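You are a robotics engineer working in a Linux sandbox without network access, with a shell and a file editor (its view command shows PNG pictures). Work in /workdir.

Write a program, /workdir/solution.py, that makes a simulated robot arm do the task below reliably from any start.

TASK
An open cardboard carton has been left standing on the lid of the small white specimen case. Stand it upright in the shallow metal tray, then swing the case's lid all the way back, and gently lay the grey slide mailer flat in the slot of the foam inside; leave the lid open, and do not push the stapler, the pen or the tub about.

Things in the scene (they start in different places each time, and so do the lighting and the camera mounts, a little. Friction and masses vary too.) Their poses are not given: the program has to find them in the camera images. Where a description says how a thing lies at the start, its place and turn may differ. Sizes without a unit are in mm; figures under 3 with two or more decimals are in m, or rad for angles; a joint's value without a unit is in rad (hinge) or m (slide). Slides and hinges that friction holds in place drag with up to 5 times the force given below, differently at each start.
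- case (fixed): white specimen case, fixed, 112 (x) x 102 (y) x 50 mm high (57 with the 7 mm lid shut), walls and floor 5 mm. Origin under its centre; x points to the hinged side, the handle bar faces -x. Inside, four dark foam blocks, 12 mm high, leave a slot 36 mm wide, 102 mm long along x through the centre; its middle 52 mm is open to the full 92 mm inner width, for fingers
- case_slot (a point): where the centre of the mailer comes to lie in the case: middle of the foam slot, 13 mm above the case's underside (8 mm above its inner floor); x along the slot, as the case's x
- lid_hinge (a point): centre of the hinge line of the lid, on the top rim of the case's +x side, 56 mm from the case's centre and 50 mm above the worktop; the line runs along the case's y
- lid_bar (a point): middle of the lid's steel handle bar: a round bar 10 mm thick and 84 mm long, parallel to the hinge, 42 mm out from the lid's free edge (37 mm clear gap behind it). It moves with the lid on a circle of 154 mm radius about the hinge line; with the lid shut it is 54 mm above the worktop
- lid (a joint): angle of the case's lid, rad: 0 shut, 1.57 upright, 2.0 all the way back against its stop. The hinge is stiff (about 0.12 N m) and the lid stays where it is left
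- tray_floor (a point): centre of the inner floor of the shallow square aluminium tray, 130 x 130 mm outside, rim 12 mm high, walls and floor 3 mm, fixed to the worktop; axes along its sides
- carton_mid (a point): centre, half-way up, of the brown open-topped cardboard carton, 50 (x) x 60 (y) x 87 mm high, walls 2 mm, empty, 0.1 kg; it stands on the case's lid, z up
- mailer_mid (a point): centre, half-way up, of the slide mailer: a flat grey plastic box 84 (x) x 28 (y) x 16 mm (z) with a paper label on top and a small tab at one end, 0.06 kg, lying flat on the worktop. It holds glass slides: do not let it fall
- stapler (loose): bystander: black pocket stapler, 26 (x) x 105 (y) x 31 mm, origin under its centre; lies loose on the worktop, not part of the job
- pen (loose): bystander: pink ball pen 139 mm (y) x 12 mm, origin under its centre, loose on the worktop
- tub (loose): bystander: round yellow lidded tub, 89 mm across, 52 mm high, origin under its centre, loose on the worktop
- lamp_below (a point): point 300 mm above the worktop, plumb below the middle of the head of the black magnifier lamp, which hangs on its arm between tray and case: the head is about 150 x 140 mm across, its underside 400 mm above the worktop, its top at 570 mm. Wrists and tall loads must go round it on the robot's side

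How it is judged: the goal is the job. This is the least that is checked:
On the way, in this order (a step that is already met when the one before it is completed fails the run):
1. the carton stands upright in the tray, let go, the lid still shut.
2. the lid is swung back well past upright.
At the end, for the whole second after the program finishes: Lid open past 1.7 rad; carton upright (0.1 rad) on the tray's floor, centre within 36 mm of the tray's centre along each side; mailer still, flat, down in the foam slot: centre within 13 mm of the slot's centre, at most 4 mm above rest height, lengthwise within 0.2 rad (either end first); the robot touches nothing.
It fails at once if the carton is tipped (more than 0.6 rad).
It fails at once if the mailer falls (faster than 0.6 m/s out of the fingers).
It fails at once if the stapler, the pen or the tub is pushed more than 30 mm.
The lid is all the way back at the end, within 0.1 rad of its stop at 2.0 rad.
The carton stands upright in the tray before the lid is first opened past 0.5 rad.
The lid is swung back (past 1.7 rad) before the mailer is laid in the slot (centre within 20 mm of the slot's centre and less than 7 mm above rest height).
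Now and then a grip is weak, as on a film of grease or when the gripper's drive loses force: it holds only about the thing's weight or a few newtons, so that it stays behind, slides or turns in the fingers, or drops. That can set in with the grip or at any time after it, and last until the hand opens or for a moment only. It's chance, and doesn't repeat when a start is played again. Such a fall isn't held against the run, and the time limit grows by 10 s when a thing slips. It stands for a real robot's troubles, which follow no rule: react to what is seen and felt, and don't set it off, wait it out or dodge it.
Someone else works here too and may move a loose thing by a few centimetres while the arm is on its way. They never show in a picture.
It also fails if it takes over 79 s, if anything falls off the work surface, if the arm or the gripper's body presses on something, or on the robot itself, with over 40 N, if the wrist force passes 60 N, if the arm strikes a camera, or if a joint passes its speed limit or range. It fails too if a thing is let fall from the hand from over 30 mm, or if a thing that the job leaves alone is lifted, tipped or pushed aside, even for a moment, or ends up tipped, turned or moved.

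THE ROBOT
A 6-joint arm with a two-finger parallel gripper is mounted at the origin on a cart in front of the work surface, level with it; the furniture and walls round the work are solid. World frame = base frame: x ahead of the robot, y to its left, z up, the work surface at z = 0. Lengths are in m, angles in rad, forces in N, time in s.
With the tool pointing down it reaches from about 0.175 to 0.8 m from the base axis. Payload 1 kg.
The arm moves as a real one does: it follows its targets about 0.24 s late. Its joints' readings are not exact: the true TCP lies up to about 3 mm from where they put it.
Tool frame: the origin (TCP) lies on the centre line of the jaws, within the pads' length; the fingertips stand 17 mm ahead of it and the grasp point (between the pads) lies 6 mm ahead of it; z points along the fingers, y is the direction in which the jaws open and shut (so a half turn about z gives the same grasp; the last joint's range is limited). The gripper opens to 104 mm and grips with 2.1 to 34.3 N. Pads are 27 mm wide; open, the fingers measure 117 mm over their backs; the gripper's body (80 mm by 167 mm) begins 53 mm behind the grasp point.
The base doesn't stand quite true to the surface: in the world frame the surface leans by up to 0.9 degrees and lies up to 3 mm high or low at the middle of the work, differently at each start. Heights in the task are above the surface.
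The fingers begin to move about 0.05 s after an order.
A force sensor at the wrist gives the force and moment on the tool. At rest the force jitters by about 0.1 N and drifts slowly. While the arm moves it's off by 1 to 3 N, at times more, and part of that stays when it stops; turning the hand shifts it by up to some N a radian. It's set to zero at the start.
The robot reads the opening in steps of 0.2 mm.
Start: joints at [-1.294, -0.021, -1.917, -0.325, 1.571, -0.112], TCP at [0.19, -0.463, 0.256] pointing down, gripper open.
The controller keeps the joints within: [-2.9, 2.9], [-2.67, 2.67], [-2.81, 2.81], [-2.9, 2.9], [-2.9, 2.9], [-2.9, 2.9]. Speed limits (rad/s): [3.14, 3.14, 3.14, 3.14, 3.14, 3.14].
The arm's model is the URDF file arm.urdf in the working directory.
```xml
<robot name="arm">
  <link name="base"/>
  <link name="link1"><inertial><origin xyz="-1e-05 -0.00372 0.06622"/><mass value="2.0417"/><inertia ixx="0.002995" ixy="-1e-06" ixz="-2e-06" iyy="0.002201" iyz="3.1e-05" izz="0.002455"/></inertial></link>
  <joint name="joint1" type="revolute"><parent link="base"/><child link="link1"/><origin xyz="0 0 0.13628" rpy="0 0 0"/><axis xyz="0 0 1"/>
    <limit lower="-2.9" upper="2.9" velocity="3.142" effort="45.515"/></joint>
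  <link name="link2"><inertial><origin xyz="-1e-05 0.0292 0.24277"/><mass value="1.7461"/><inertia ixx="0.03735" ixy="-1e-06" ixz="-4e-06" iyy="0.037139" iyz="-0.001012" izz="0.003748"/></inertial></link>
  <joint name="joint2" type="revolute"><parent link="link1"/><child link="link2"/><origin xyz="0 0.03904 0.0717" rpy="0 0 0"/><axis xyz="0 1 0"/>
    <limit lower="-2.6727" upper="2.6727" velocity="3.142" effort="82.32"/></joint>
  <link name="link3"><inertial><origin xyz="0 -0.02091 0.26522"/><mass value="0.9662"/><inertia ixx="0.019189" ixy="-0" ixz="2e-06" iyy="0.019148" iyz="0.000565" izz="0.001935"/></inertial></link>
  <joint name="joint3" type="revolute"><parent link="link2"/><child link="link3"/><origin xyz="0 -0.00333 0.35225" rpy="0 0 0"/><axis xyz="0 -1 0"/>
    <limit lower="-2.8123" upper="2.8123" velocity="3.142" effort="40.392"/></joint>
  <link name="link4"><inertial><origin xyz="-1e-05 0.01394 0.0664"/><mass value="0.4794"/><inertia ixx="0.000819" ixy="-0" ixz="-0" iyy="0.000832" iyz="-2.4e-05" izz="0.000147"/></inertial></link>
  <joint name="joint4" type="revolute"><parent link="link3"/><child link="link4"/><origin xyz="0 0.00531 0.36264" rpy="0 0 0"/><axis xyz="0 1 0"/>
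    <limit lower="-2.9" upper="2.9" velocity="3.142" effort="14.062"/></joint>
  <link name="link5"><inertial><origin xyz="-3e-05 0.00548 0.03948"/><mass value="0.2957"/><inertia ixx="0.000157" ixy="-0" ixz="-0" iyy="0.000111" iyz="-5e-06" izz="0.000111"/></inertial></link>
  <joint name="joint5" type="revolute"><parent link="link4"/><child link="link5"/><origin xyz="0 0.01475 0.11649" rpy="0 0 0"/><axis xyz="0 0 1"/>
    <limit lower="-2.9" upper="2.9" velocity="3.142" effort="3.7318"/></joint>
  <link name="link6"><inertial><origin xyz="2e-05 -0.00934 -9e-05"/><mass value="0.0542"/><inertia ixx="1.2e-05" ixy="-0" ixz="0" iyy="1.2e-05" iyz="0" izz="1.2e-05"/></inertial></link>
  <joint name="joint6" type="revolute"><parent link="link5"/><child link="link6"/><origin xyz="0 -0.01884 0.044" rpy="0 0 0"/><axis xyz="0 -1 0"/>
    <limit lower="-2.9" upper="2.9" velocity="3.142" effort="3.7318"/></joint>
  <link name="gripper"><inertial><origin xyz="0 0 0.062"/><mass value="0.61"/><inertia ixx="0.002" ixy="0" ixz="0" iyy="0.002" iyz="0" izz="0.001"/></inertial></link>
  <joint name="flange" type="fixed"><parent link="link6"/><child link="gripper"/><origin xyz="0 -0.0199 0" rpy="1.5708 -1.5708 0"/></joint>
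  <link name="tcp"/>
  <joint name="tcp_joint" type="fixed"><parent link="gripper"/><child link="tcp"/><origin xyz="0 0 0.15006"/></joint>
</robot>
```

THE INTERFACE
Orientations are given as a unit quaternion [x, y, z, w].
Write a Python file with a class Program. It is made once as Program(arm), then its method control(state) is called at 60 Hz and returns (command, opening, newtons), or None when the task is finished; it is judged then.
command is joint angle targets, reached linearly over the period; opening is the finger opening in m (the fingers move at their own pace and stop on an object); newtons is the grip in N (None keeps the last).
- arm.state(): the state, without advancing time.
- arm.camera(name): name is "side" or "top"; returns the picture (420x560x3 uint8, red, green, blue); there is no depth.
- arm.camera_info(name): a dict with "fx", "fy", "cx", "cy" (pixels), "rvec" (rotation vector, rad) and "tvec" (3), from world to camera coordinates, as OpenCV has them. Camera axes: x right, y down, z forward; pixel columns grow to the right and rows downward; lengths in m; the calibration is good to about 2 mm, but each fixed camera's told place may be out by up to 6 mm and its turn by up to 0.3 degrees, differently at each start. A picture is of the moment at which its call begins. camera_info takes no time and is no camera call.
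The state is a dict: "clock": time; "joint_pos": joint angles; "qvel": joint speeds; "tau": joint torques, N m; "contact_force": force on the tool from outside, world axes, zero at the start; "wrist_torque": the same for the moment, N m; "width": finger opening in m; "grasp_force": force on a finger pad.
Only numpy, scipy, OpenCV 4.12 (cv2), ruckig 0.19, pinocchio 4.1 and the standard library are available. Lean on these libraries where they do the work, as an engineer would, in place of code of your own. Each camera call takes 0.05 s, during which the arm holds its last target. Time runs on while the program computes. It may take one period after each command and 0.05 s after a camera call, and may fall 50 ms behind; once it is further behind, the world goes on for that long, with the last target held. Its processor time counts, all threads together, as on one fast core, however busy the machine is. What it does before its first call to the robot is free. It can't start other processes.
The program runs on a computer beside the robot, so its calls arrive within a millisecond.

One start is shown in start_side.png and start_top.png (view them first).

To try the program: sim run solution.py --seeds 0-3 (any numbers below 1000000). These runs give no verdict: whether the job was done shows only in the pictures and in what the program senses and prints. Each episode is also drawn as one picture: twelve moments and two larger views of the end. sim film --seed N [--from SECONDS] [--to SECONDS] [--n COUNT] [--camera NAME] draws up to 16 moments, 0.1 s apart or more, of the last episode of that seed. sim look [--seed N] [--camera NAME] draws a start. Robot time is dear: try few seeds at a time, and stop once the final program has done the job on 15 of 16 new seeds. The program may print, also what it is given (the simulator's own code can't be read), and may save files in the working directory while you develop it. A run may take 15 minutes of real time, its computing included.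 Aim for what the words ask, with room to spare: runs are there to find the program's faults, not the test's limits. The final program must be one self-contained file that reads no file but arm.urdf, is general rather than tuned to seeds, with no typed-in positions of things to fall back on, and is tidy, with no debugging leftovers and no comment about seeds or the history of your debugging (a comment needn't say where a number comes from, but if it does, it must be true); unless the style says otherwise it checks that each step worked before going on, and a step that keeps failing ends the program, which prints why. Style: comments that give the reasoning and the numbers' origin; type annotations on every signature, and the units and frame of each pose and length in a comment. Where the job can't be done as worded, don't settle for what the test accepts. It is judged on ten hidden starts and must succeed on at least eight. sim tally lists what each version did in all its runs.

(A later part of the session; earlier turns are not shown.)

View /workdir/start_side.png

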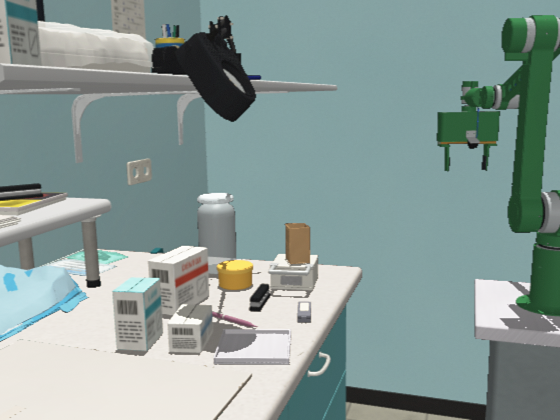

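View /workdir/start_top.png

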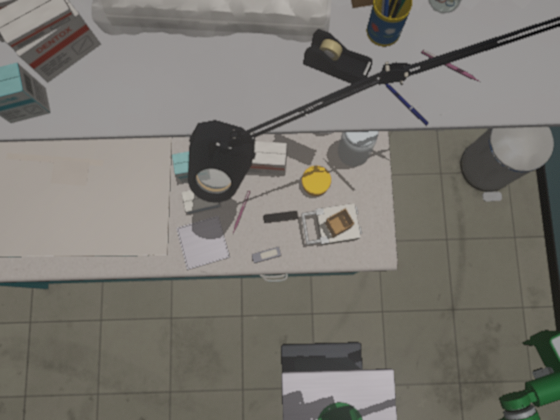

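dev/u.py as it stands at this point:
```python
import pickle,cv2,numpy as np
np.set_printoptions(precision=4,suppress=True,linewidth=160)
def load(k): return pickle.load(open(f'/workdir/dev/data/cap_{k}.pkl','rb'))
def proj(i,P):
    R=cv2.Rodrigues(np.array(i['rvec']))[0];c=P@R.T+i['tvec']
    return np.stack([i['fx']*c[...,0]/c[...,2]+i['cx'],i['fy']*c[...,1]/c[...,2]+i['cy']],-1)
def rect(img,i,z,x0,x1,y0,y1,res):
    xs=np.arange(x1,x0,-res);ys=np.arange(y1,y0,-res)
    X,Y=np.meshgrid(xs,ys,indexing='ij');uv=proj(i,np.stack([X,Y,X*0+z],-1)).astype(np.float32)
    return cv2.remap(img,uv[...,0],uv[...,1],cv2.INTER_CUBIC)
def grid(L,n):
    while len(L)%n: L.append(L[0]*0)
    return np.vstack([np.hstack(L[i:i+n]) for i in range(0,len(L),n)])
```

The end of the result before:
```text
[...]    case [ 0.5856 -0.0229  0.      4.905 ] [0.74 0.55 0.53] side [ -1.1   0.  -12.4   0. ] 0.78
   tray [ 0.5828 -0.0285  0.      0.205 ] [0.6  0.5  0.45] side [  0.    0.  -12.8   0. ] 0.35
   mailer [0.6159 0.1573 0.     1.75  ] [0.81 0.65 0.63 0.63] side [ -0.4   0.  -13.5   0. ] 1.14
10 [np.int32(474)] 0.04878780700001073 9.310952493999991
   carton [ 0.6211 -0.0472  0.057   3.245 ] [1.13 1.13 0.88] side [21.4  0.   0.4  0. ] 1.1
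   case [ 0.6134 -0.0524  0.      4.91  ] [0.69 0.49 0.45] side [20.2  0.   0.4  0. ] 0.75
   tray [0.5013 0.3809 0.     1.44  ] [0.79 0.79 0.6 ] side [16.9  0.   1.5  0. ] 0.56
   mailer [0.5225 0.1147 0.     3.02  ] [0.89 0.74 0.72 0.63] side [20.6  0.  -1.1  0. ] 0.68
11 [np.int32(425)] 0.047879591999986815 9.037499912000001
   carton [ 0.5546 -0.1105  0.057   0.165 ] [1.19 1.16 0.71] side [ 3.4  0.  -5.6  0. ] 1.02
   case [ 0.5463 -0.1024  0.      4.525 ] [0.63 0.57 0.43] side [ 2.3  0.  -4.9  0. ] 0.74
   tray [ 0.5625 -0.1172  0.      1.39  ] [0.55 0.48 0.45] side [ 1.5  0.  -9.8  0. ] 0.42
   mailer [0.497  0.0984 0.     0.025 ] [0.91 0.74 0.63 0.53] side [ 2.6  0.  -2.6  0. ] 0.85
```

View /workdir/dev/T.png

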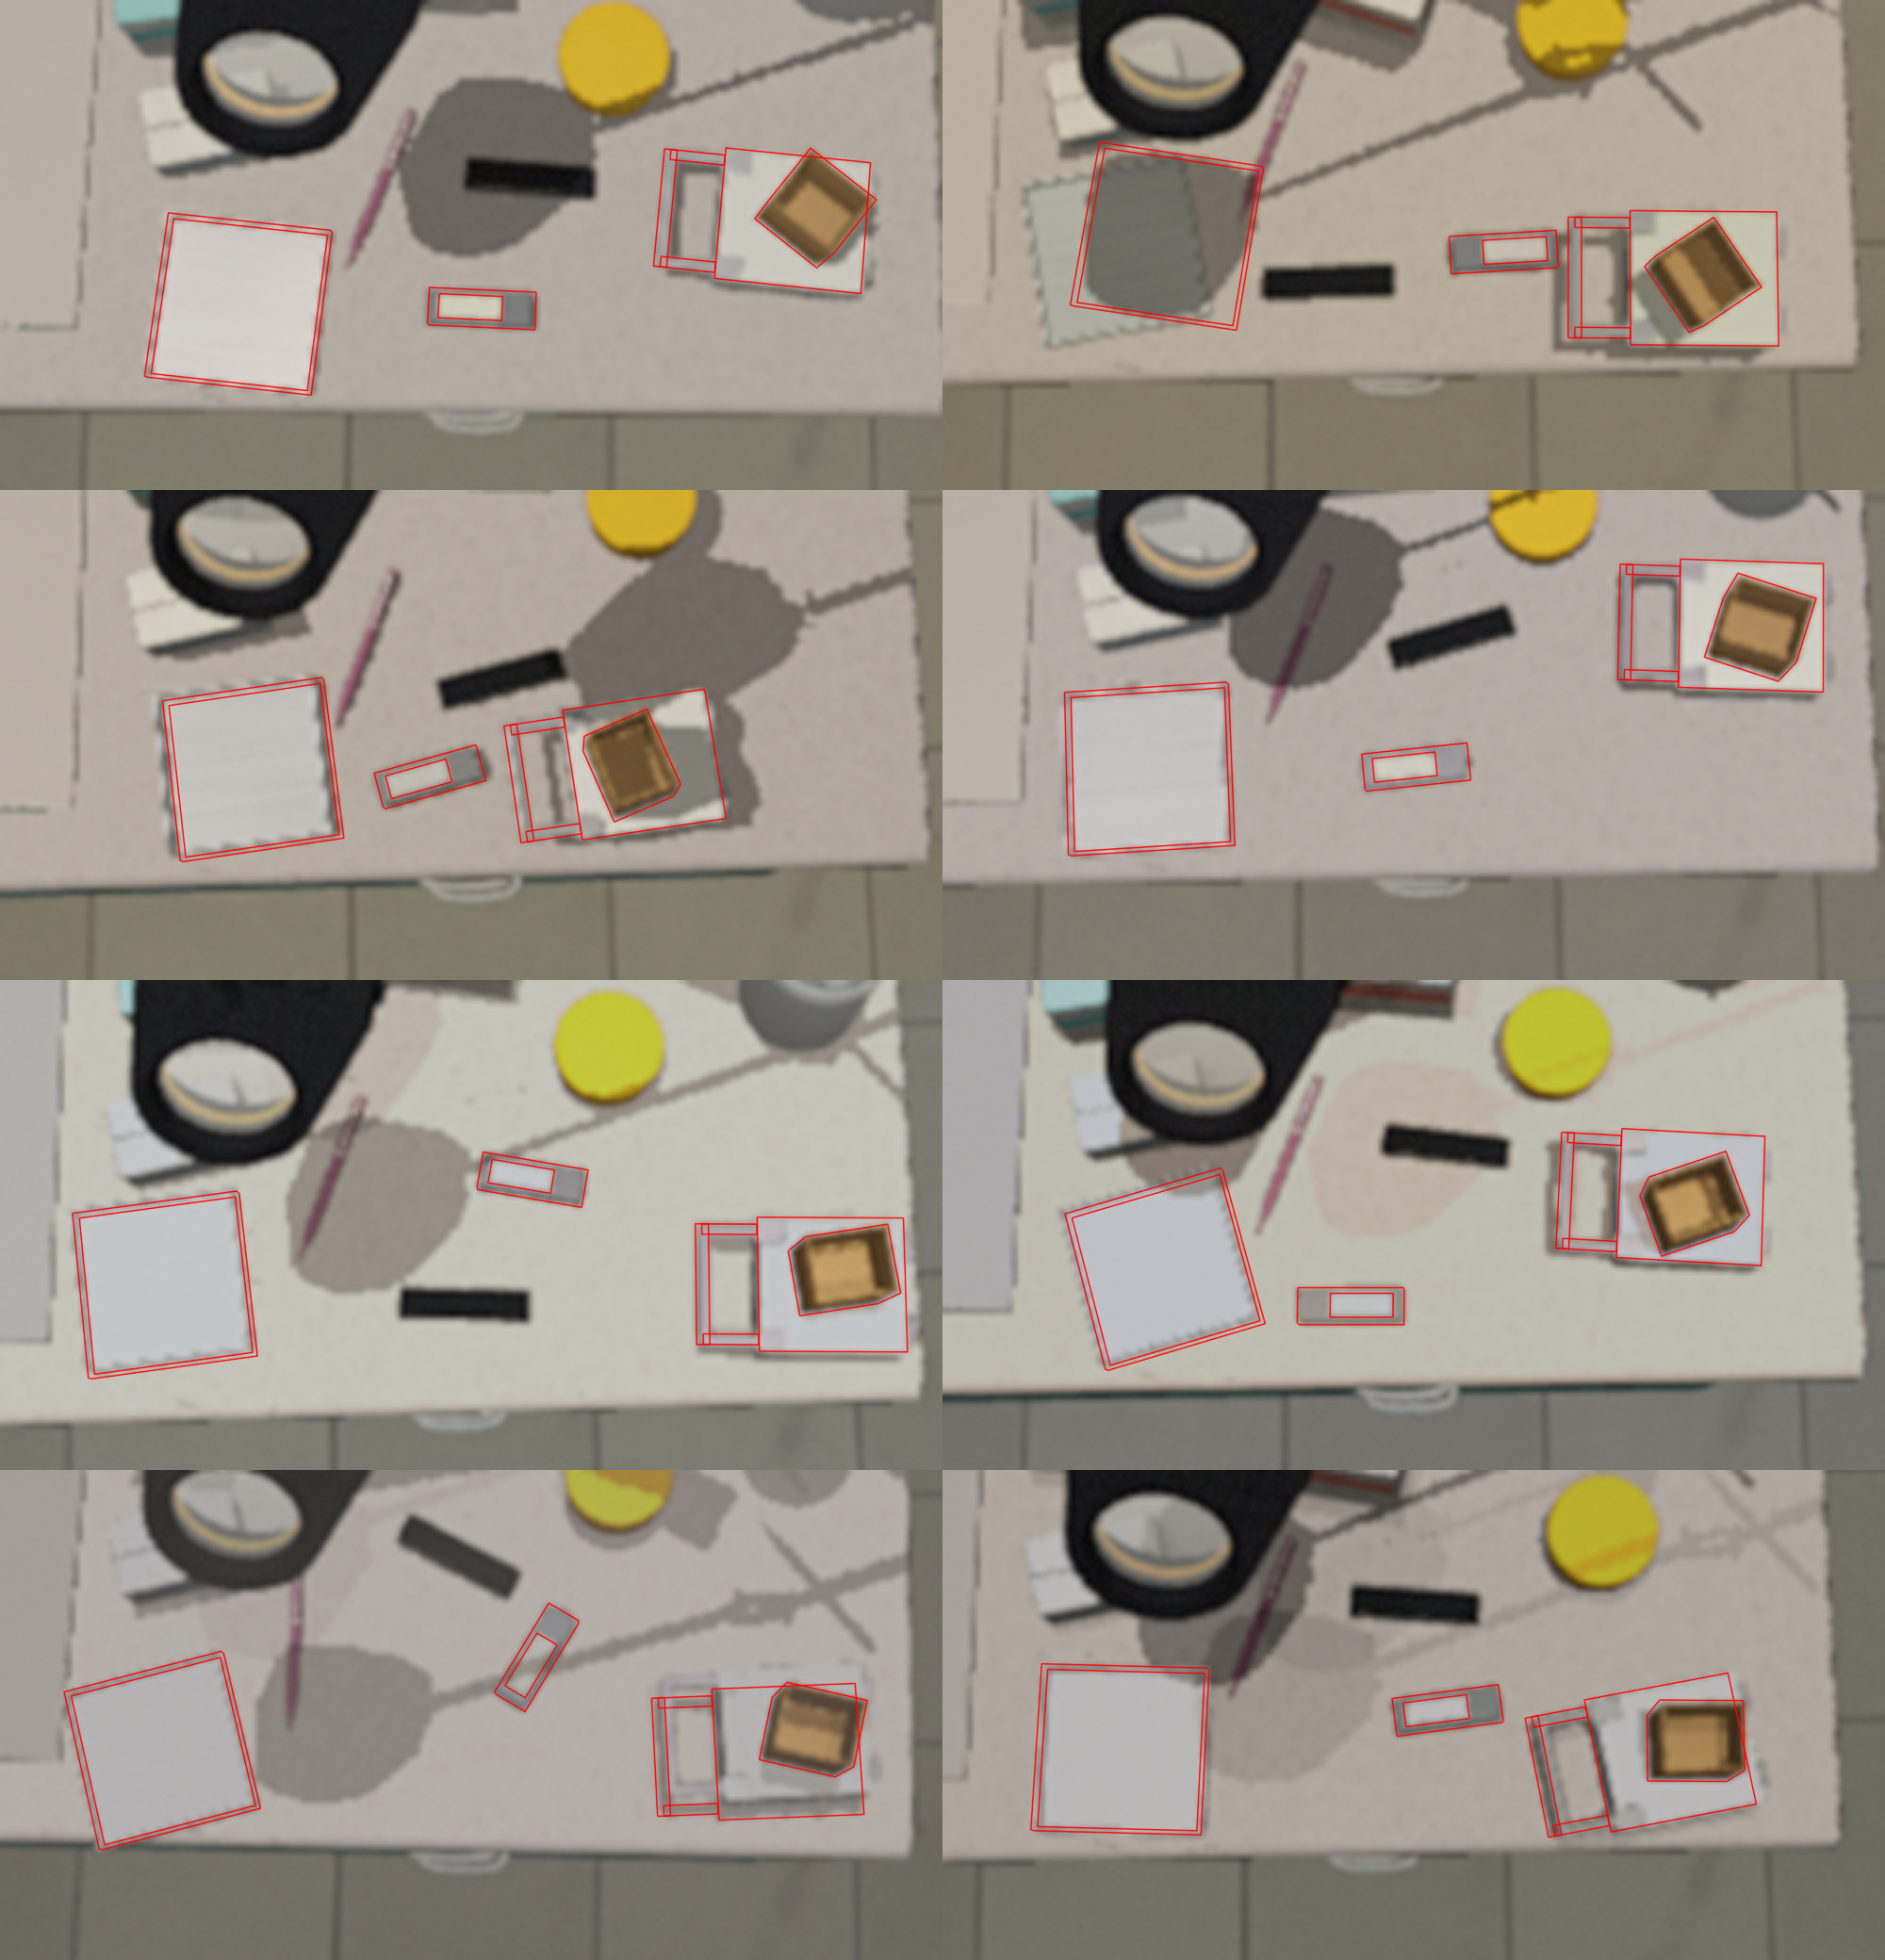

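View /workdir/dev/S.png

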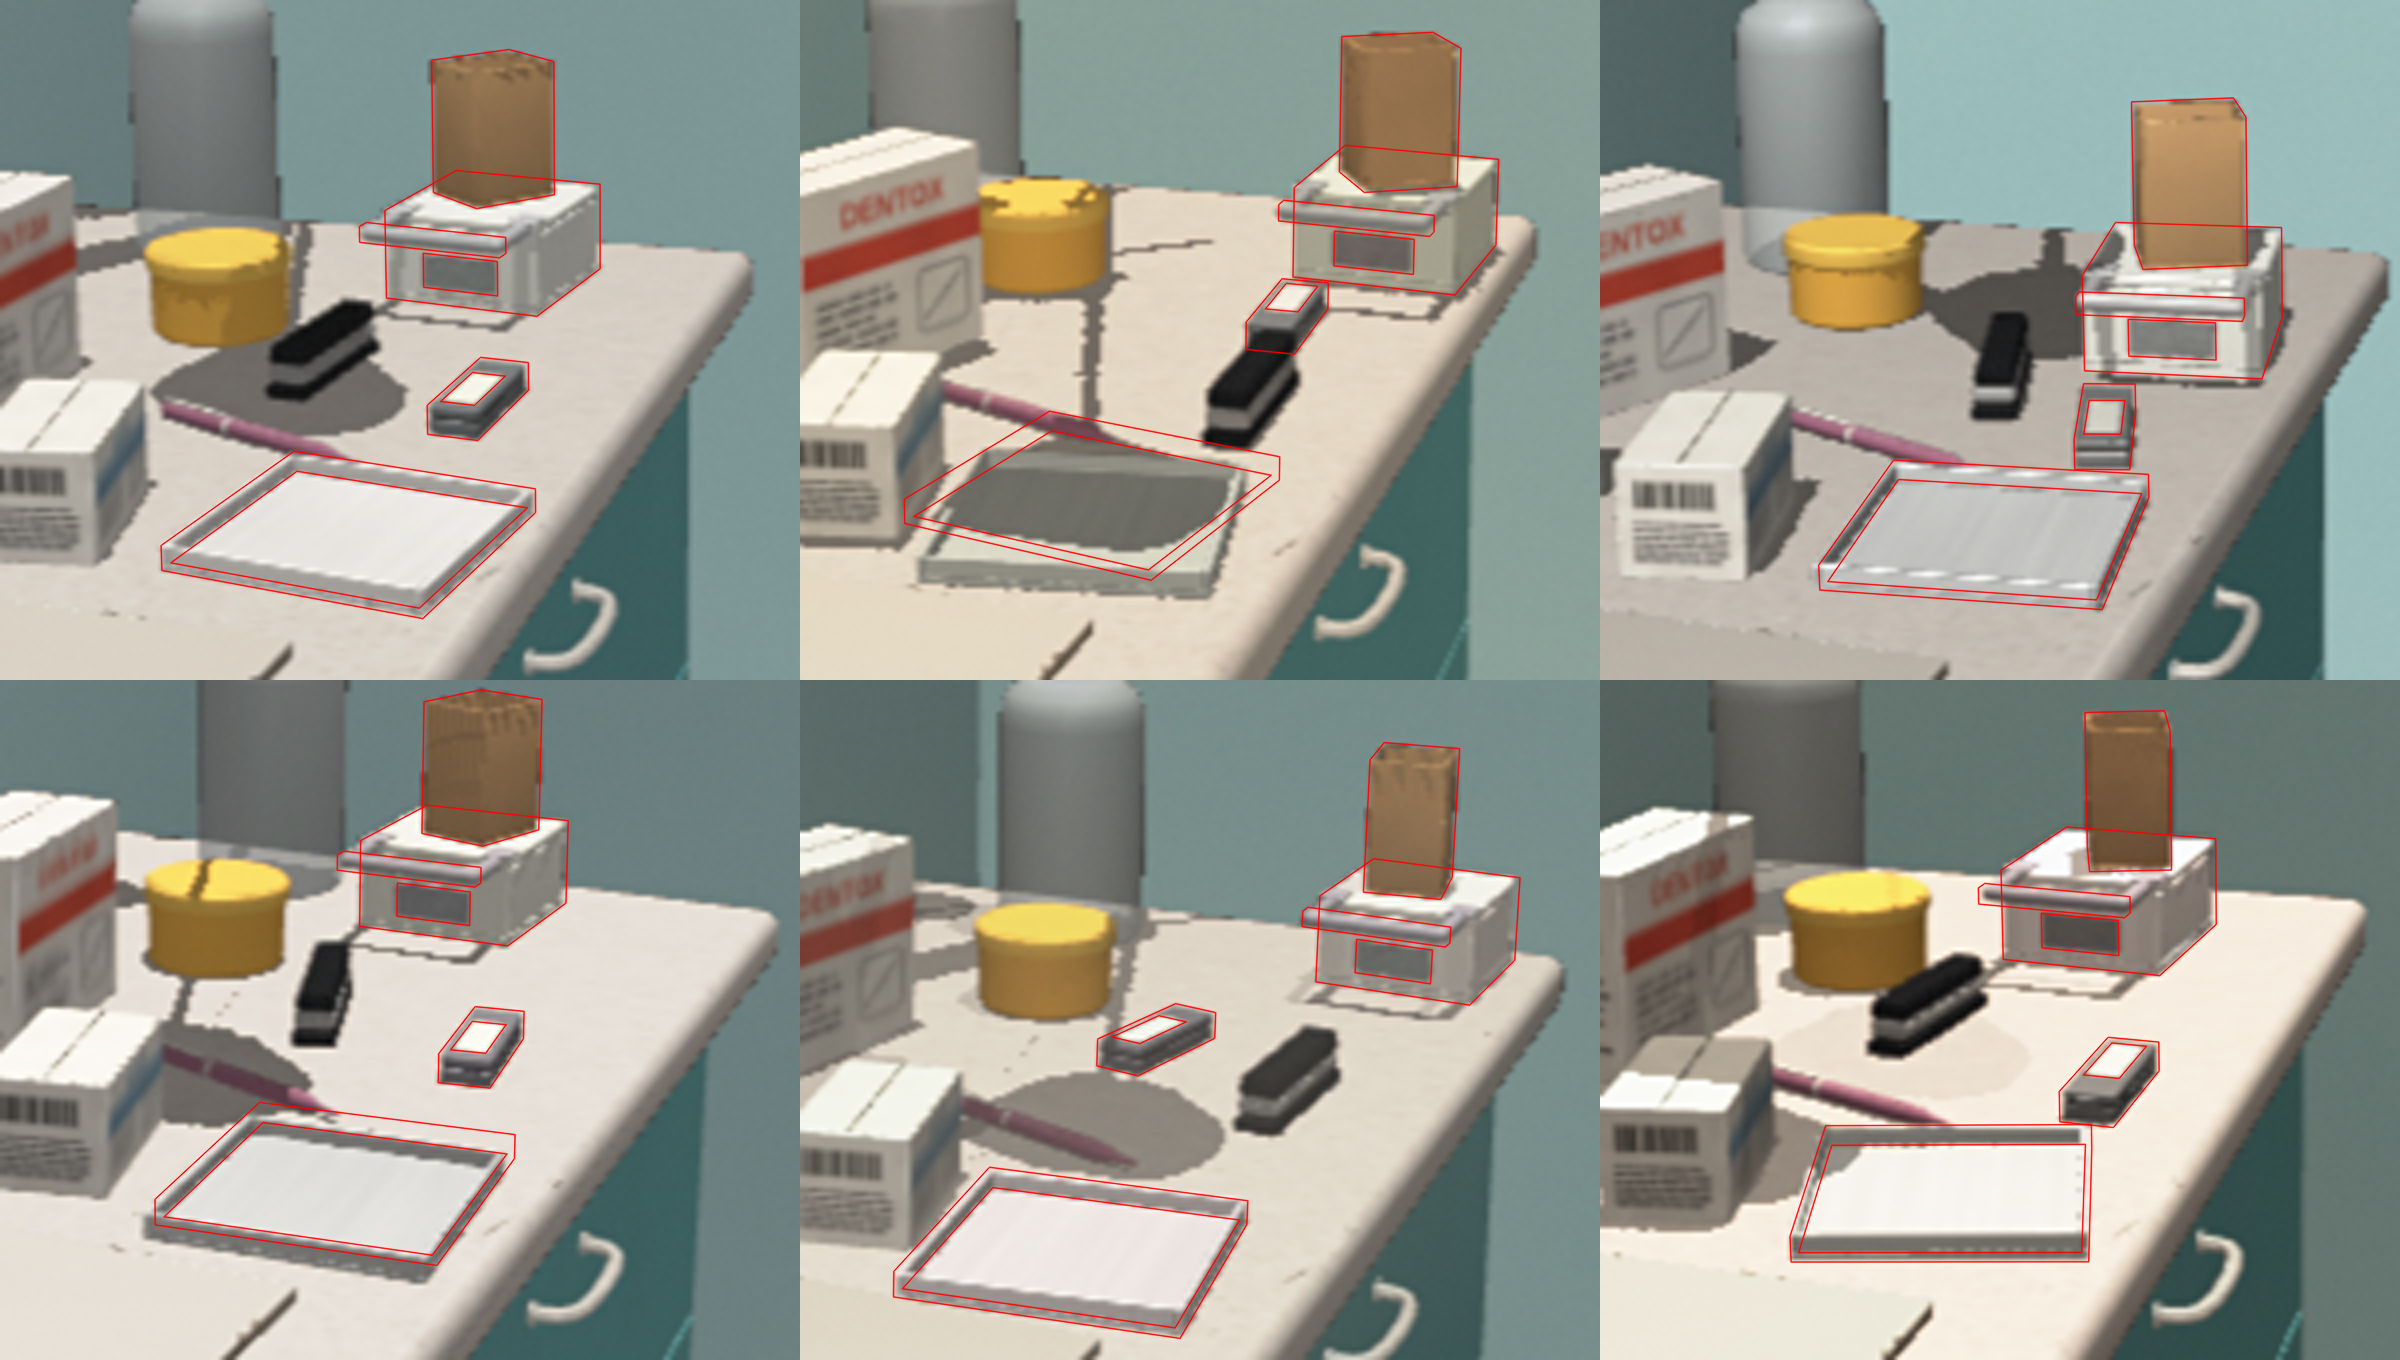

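```bash
cd /workdir/dev; cat > exp1.py <<'E'
import numpy as np, pinocchio as pin, pickle
DT=1/60
class Program:
    def __init__(self, arm):
        self.arm=arm; self.m=pin.buildModelFromUrdf('arm.urdf'); self.d=self.m.createData(); self.f=self.m.getFrameId('tcp')
        self.log=[];self.pics=[];self.g=None;self.w=.104;self.n=20
    def fk(self,q):
        pin.framesForwardKinematics(self.m,self.d,q);T=self.d.oMf[self.f];return T.translation.copy(),T.rotation.copy()
    def ik(self,p):
        c,s=np.cos(p[3]),np.sin(p[3]);R=np.array([[-s,c,0],[c,s,0],[0,0,-1]]);q=self.q.copy()
        for _ in range(3):
            t,r=self.fk(q);J=pin.computeFrameJacobian(self.m,self.d,q,self.f,pin.LOCAL_WORLD_ALIGNED)
            q+=np.linalg.solve(J,np.r_[p[:3]-t,pin.log3(R@r.T)])
        return q
    def go(self,p,T):
        a=self.p.copy();p=np.array(p);n=int(T*60)
        for i in range(1,n+1):
            u=i/n;self.p=a+(p-a)*(10*u**3-15*u**4+6*u**5);yield
    def wait(self,T):
        for _ in range(int(T*60)):yield
    def pic(self): self.pics.append({n:self.arm.camera(n) for n in('top','side')})
    def touch(self,v,th=5):
        f0=self.s['contact_force'][2]
        while self.s['contact_force'][2]-f0<th and self.p[2]>.0:
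            self.p=self.p-[0,0,v*DT,0];yield
        print('touch',self.s['clock'],self.fk(self.s['joint_pos'])[0],self.p)
        self.p[2]=self.fk(self.s['joint_pos'])[0][2]
        yield from self.wait(1)
    def run(self):
        print(self.p)
        yield from self.go([.33,-.03,.25,0],1.8);yield from self.wait(.7);self.pic()
        yield from self.go([.58,-.0772,.19,2.46-np.pi],1.5);yield from self.wait(.7);self.pic()
        yield from self.go([.58,-.0772,.118,2.46-np.pi],1.);yield from self.wait(.7)
        self.w=0;self.n=15;yield from self.wait(1.5)
        yield from self.go([.58,-.0772,.135,2.46-np.pi],.7);yield from self.wait(.7);self.pic()
        yield from self.go([.52,.365,.135,0],2.5);yield from self.wait(.7);self.pic()
        yield from self.go([.52,.365,.078,0],1.);yield from self.wait(.5)
        yield from self.touch(.015,4)
        self.w=.09;yield from self.wait(.7)
        yield from self.go([.52,.365,.13,0],.7)
        self.w=0.0
        yield from self.go([.58,-.067,.13,4.61-np.pi],2.)
        yield from self.go([.58,-.067,.09,4.61-np.pi],.7);yield from self.wait(.5);self.pic()
        yield from self.touch(.025)
        yield from self.go([.58,-.067,.1,4.61-np.pi],.5);self.w=.04
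        b=np.array([.58,-.067])-.098*np.array([np.cos(4.61),np.sin(4.61)])+[0,.004]
        yield from self.go([*b,.1,4.61-np.pi],1.)
        yield from self.go([*b,.057,4.61-np.pi],1.);yield from self.wait(.7);self.pic()
        self.w=0;self.n=2.1;yield from self.wait(1.5)
        self.n=15;yield from self.wait(1.)
        self.w=.04;yield from self.wait(.6)
    def control(self,s):
        self.s=s
        if self.g is None:
            self.q=s['joint_pos'].copy();t,r=self.fk(self.q);self.p=np.r_[t,np.arctan2(r[1,1],r[0,1])];
            self.off=np.round(self.p[3]/np.pi)*np.pi;self.p[3]-=self.off;print(self.off);self.g=self.run()
        try: next(self.g)
        except StopIteration:
            pickle.dump((self.log,self.pics),open('/workdir/dev/exp1.pkl','wb'));return None
        self.q=self.ik(self.p+[0,0,0,self.off]);self.log.append(dict(s,cmd=self.p.copy(),q=self.q.copy(),tcp=self.fk(s['joint_pos'])[0],w=self.w))
        return self.q,self.w,self.n
E
cd ..; sim run dev/exp1.py --seeds 0
cat > dev/plot.py <<'E'
import numpy as np,cv2
def plot(t,rows,fn,W=1900,H=200,marks=()):
    ims=[];cols=[(0,0,220),(0,150,0),(220,0,0),(0,150,200),(200,0,200),(90,90,90)]
    for nm,y in rows:
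        y=np.array(y).reshape(len(t),-1);im=np.full((H,W,3),255,np.uint8);lo,hi=y.min(),y.max()+1e-9
        X=lambda a:(60+(np.array(a)-t[0])/(t[-1]-t[0])*(W-70))
        Y=lambda a:(H-8-(np.array(a)-lo)/(hi-lo)*(H-16))
        st=1 if t[-1]-t[0]>6 else .25
        for s in np.arange(np.ceil(t[0]),t[-1],st):cv2.line(im,(int(X(s)),0),(int(X(s)),H),(225,)*3);cv2.putText(im,f'{s:g}',(int(X(s)),H-2),0,.35,(0,0,0))
        for v in np.linspace(lo,hi,5):cv2.line(im,(60,int(Y(v))),(W,int(Y(v))),(225,)*3);cv2.putText(im,f'{v:.3g}',(0,int(Y(v))+4),0,.4,(0,0,0))
        for j in range(y.shape[1]):cv2.polylines(im,[np.c_[X(t),Y(y[:,j])].astype(np.int32)],False,cols[j],1,cv2.LINE_AA)
        cv2.putText(im,nm,(70,15),0,.5,(0,0,0));ims.append(im)
    cv2.imwrite(fn,np.vstack(ims))
E
cd dev; cat > p1.py <<'E'
from u import *;from plot import plot
log,pics=pickle.load(open('exp1.pkl','rb'));g=lambda k:np.array([l[k] for l in log])
plot(g('clock'),[('tcp',g('tcp')),('err mm',np.clip((g('tcp')-g('cmd')[:,:3])*1000,-6,6)),('F',g('contact_force')),('F',np.clip(g('contact_force'),-4,4)),('M',np.clip(g('wrist_torque'),-.3,.3)),('w',np.c_[g('width'),g('w')]),('grip',g('grasp_force')),('q',g('q'))],'P.png')
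cv2.imwrite('S.png',grid([p[n][...,::-1] for n in('top','side') for p in pics],3))
E
python3 p1.py
```

View /workdir/dev/P.png

View /workdir/dev/S.png

```text
seed 0: ran (30.68 s)
  peaks (forces smoothed over 0.04 s; joint_speed as a share of its limit): {'wrist_N': 21.43, 'joint_speed': 0.65}
  printed:
    -3.141592653589793
    [ 0.19021037 -0.4602375   0.25210198  0.39089043]
    touch 15.4 [0.52068429 0.3653965  0.06766501] [0.52  0.365 0.063 0.   ]
    touch 21.9833 [ 0.58013598 -0.06703981  0.07390382] [ 0.58       -0.067       0.06791667  1.46840735]
seed 0 drawn, picture: /workdir/pics/film_13_0.png
1 run
```

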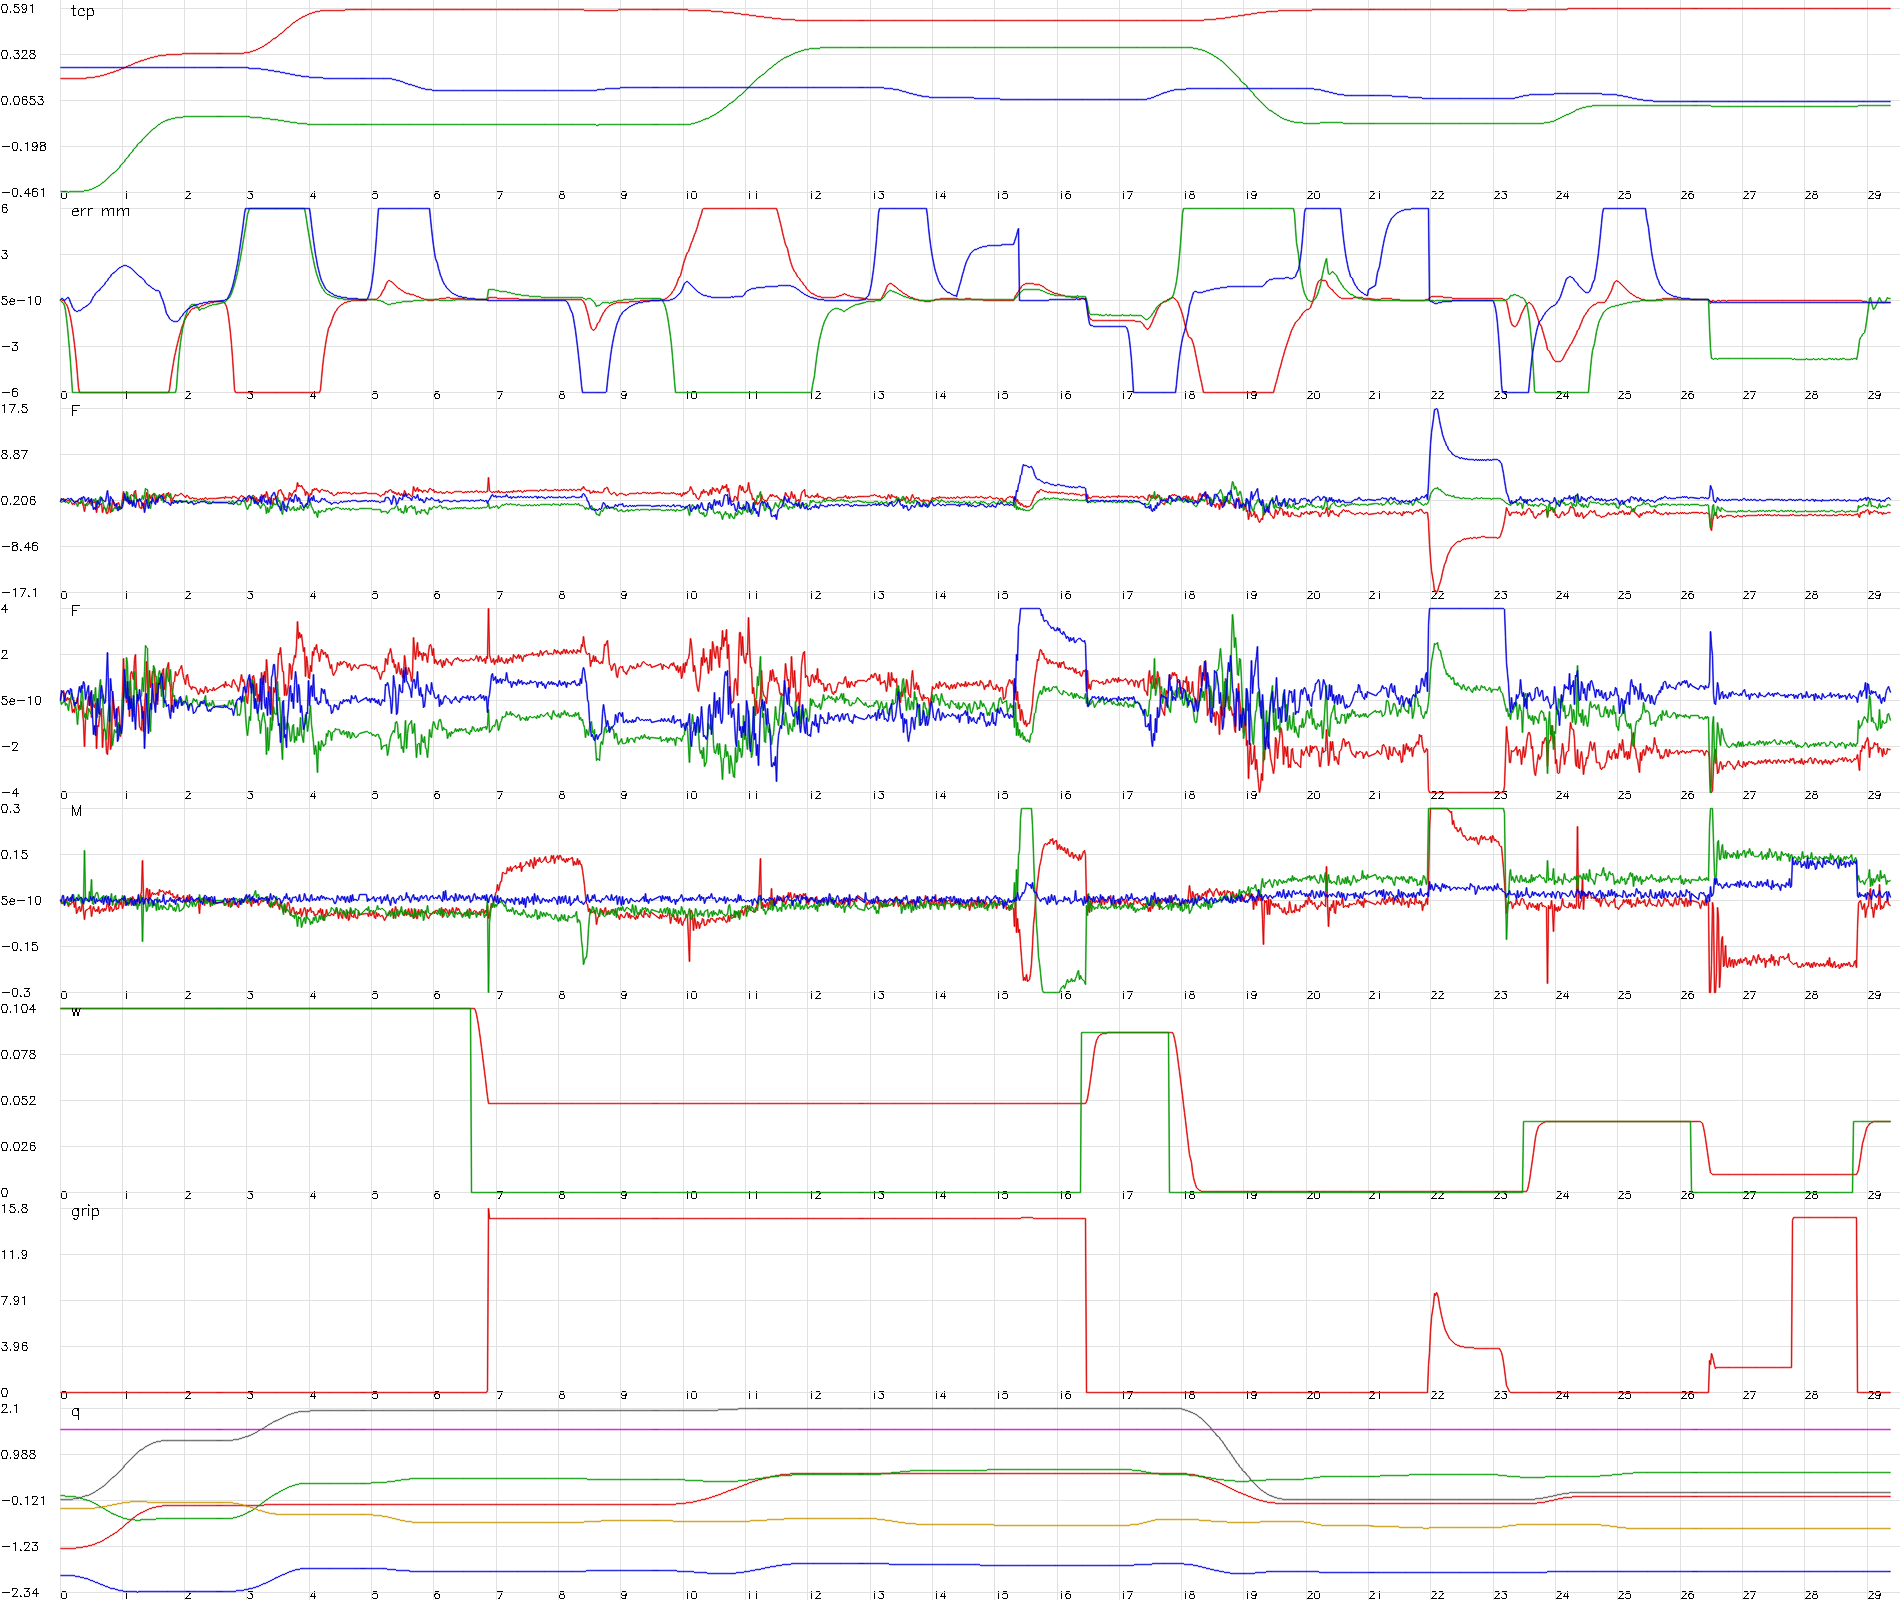

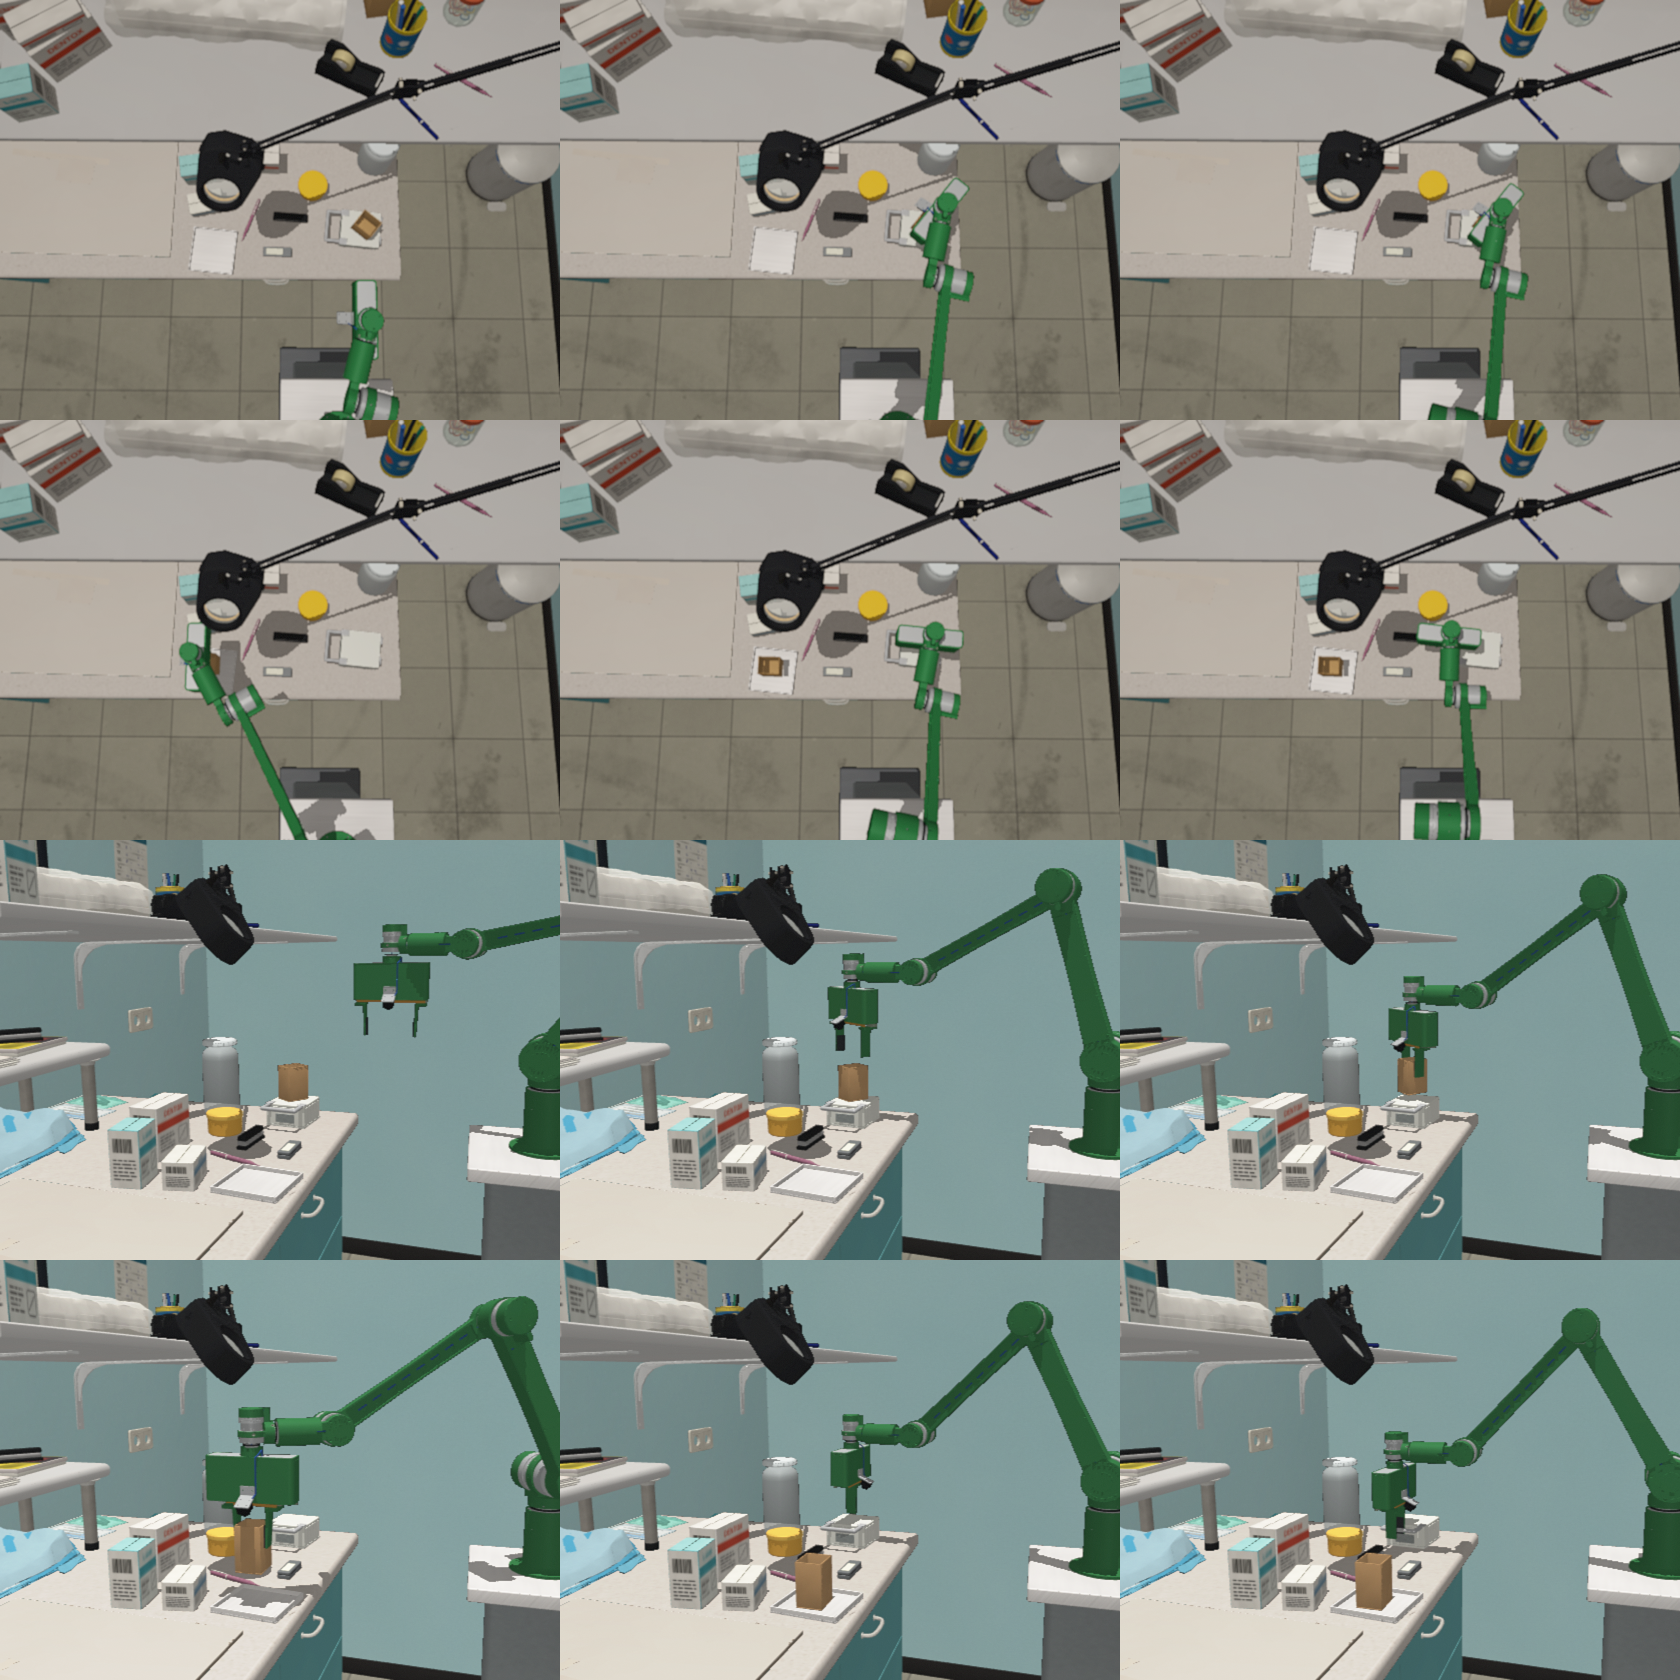

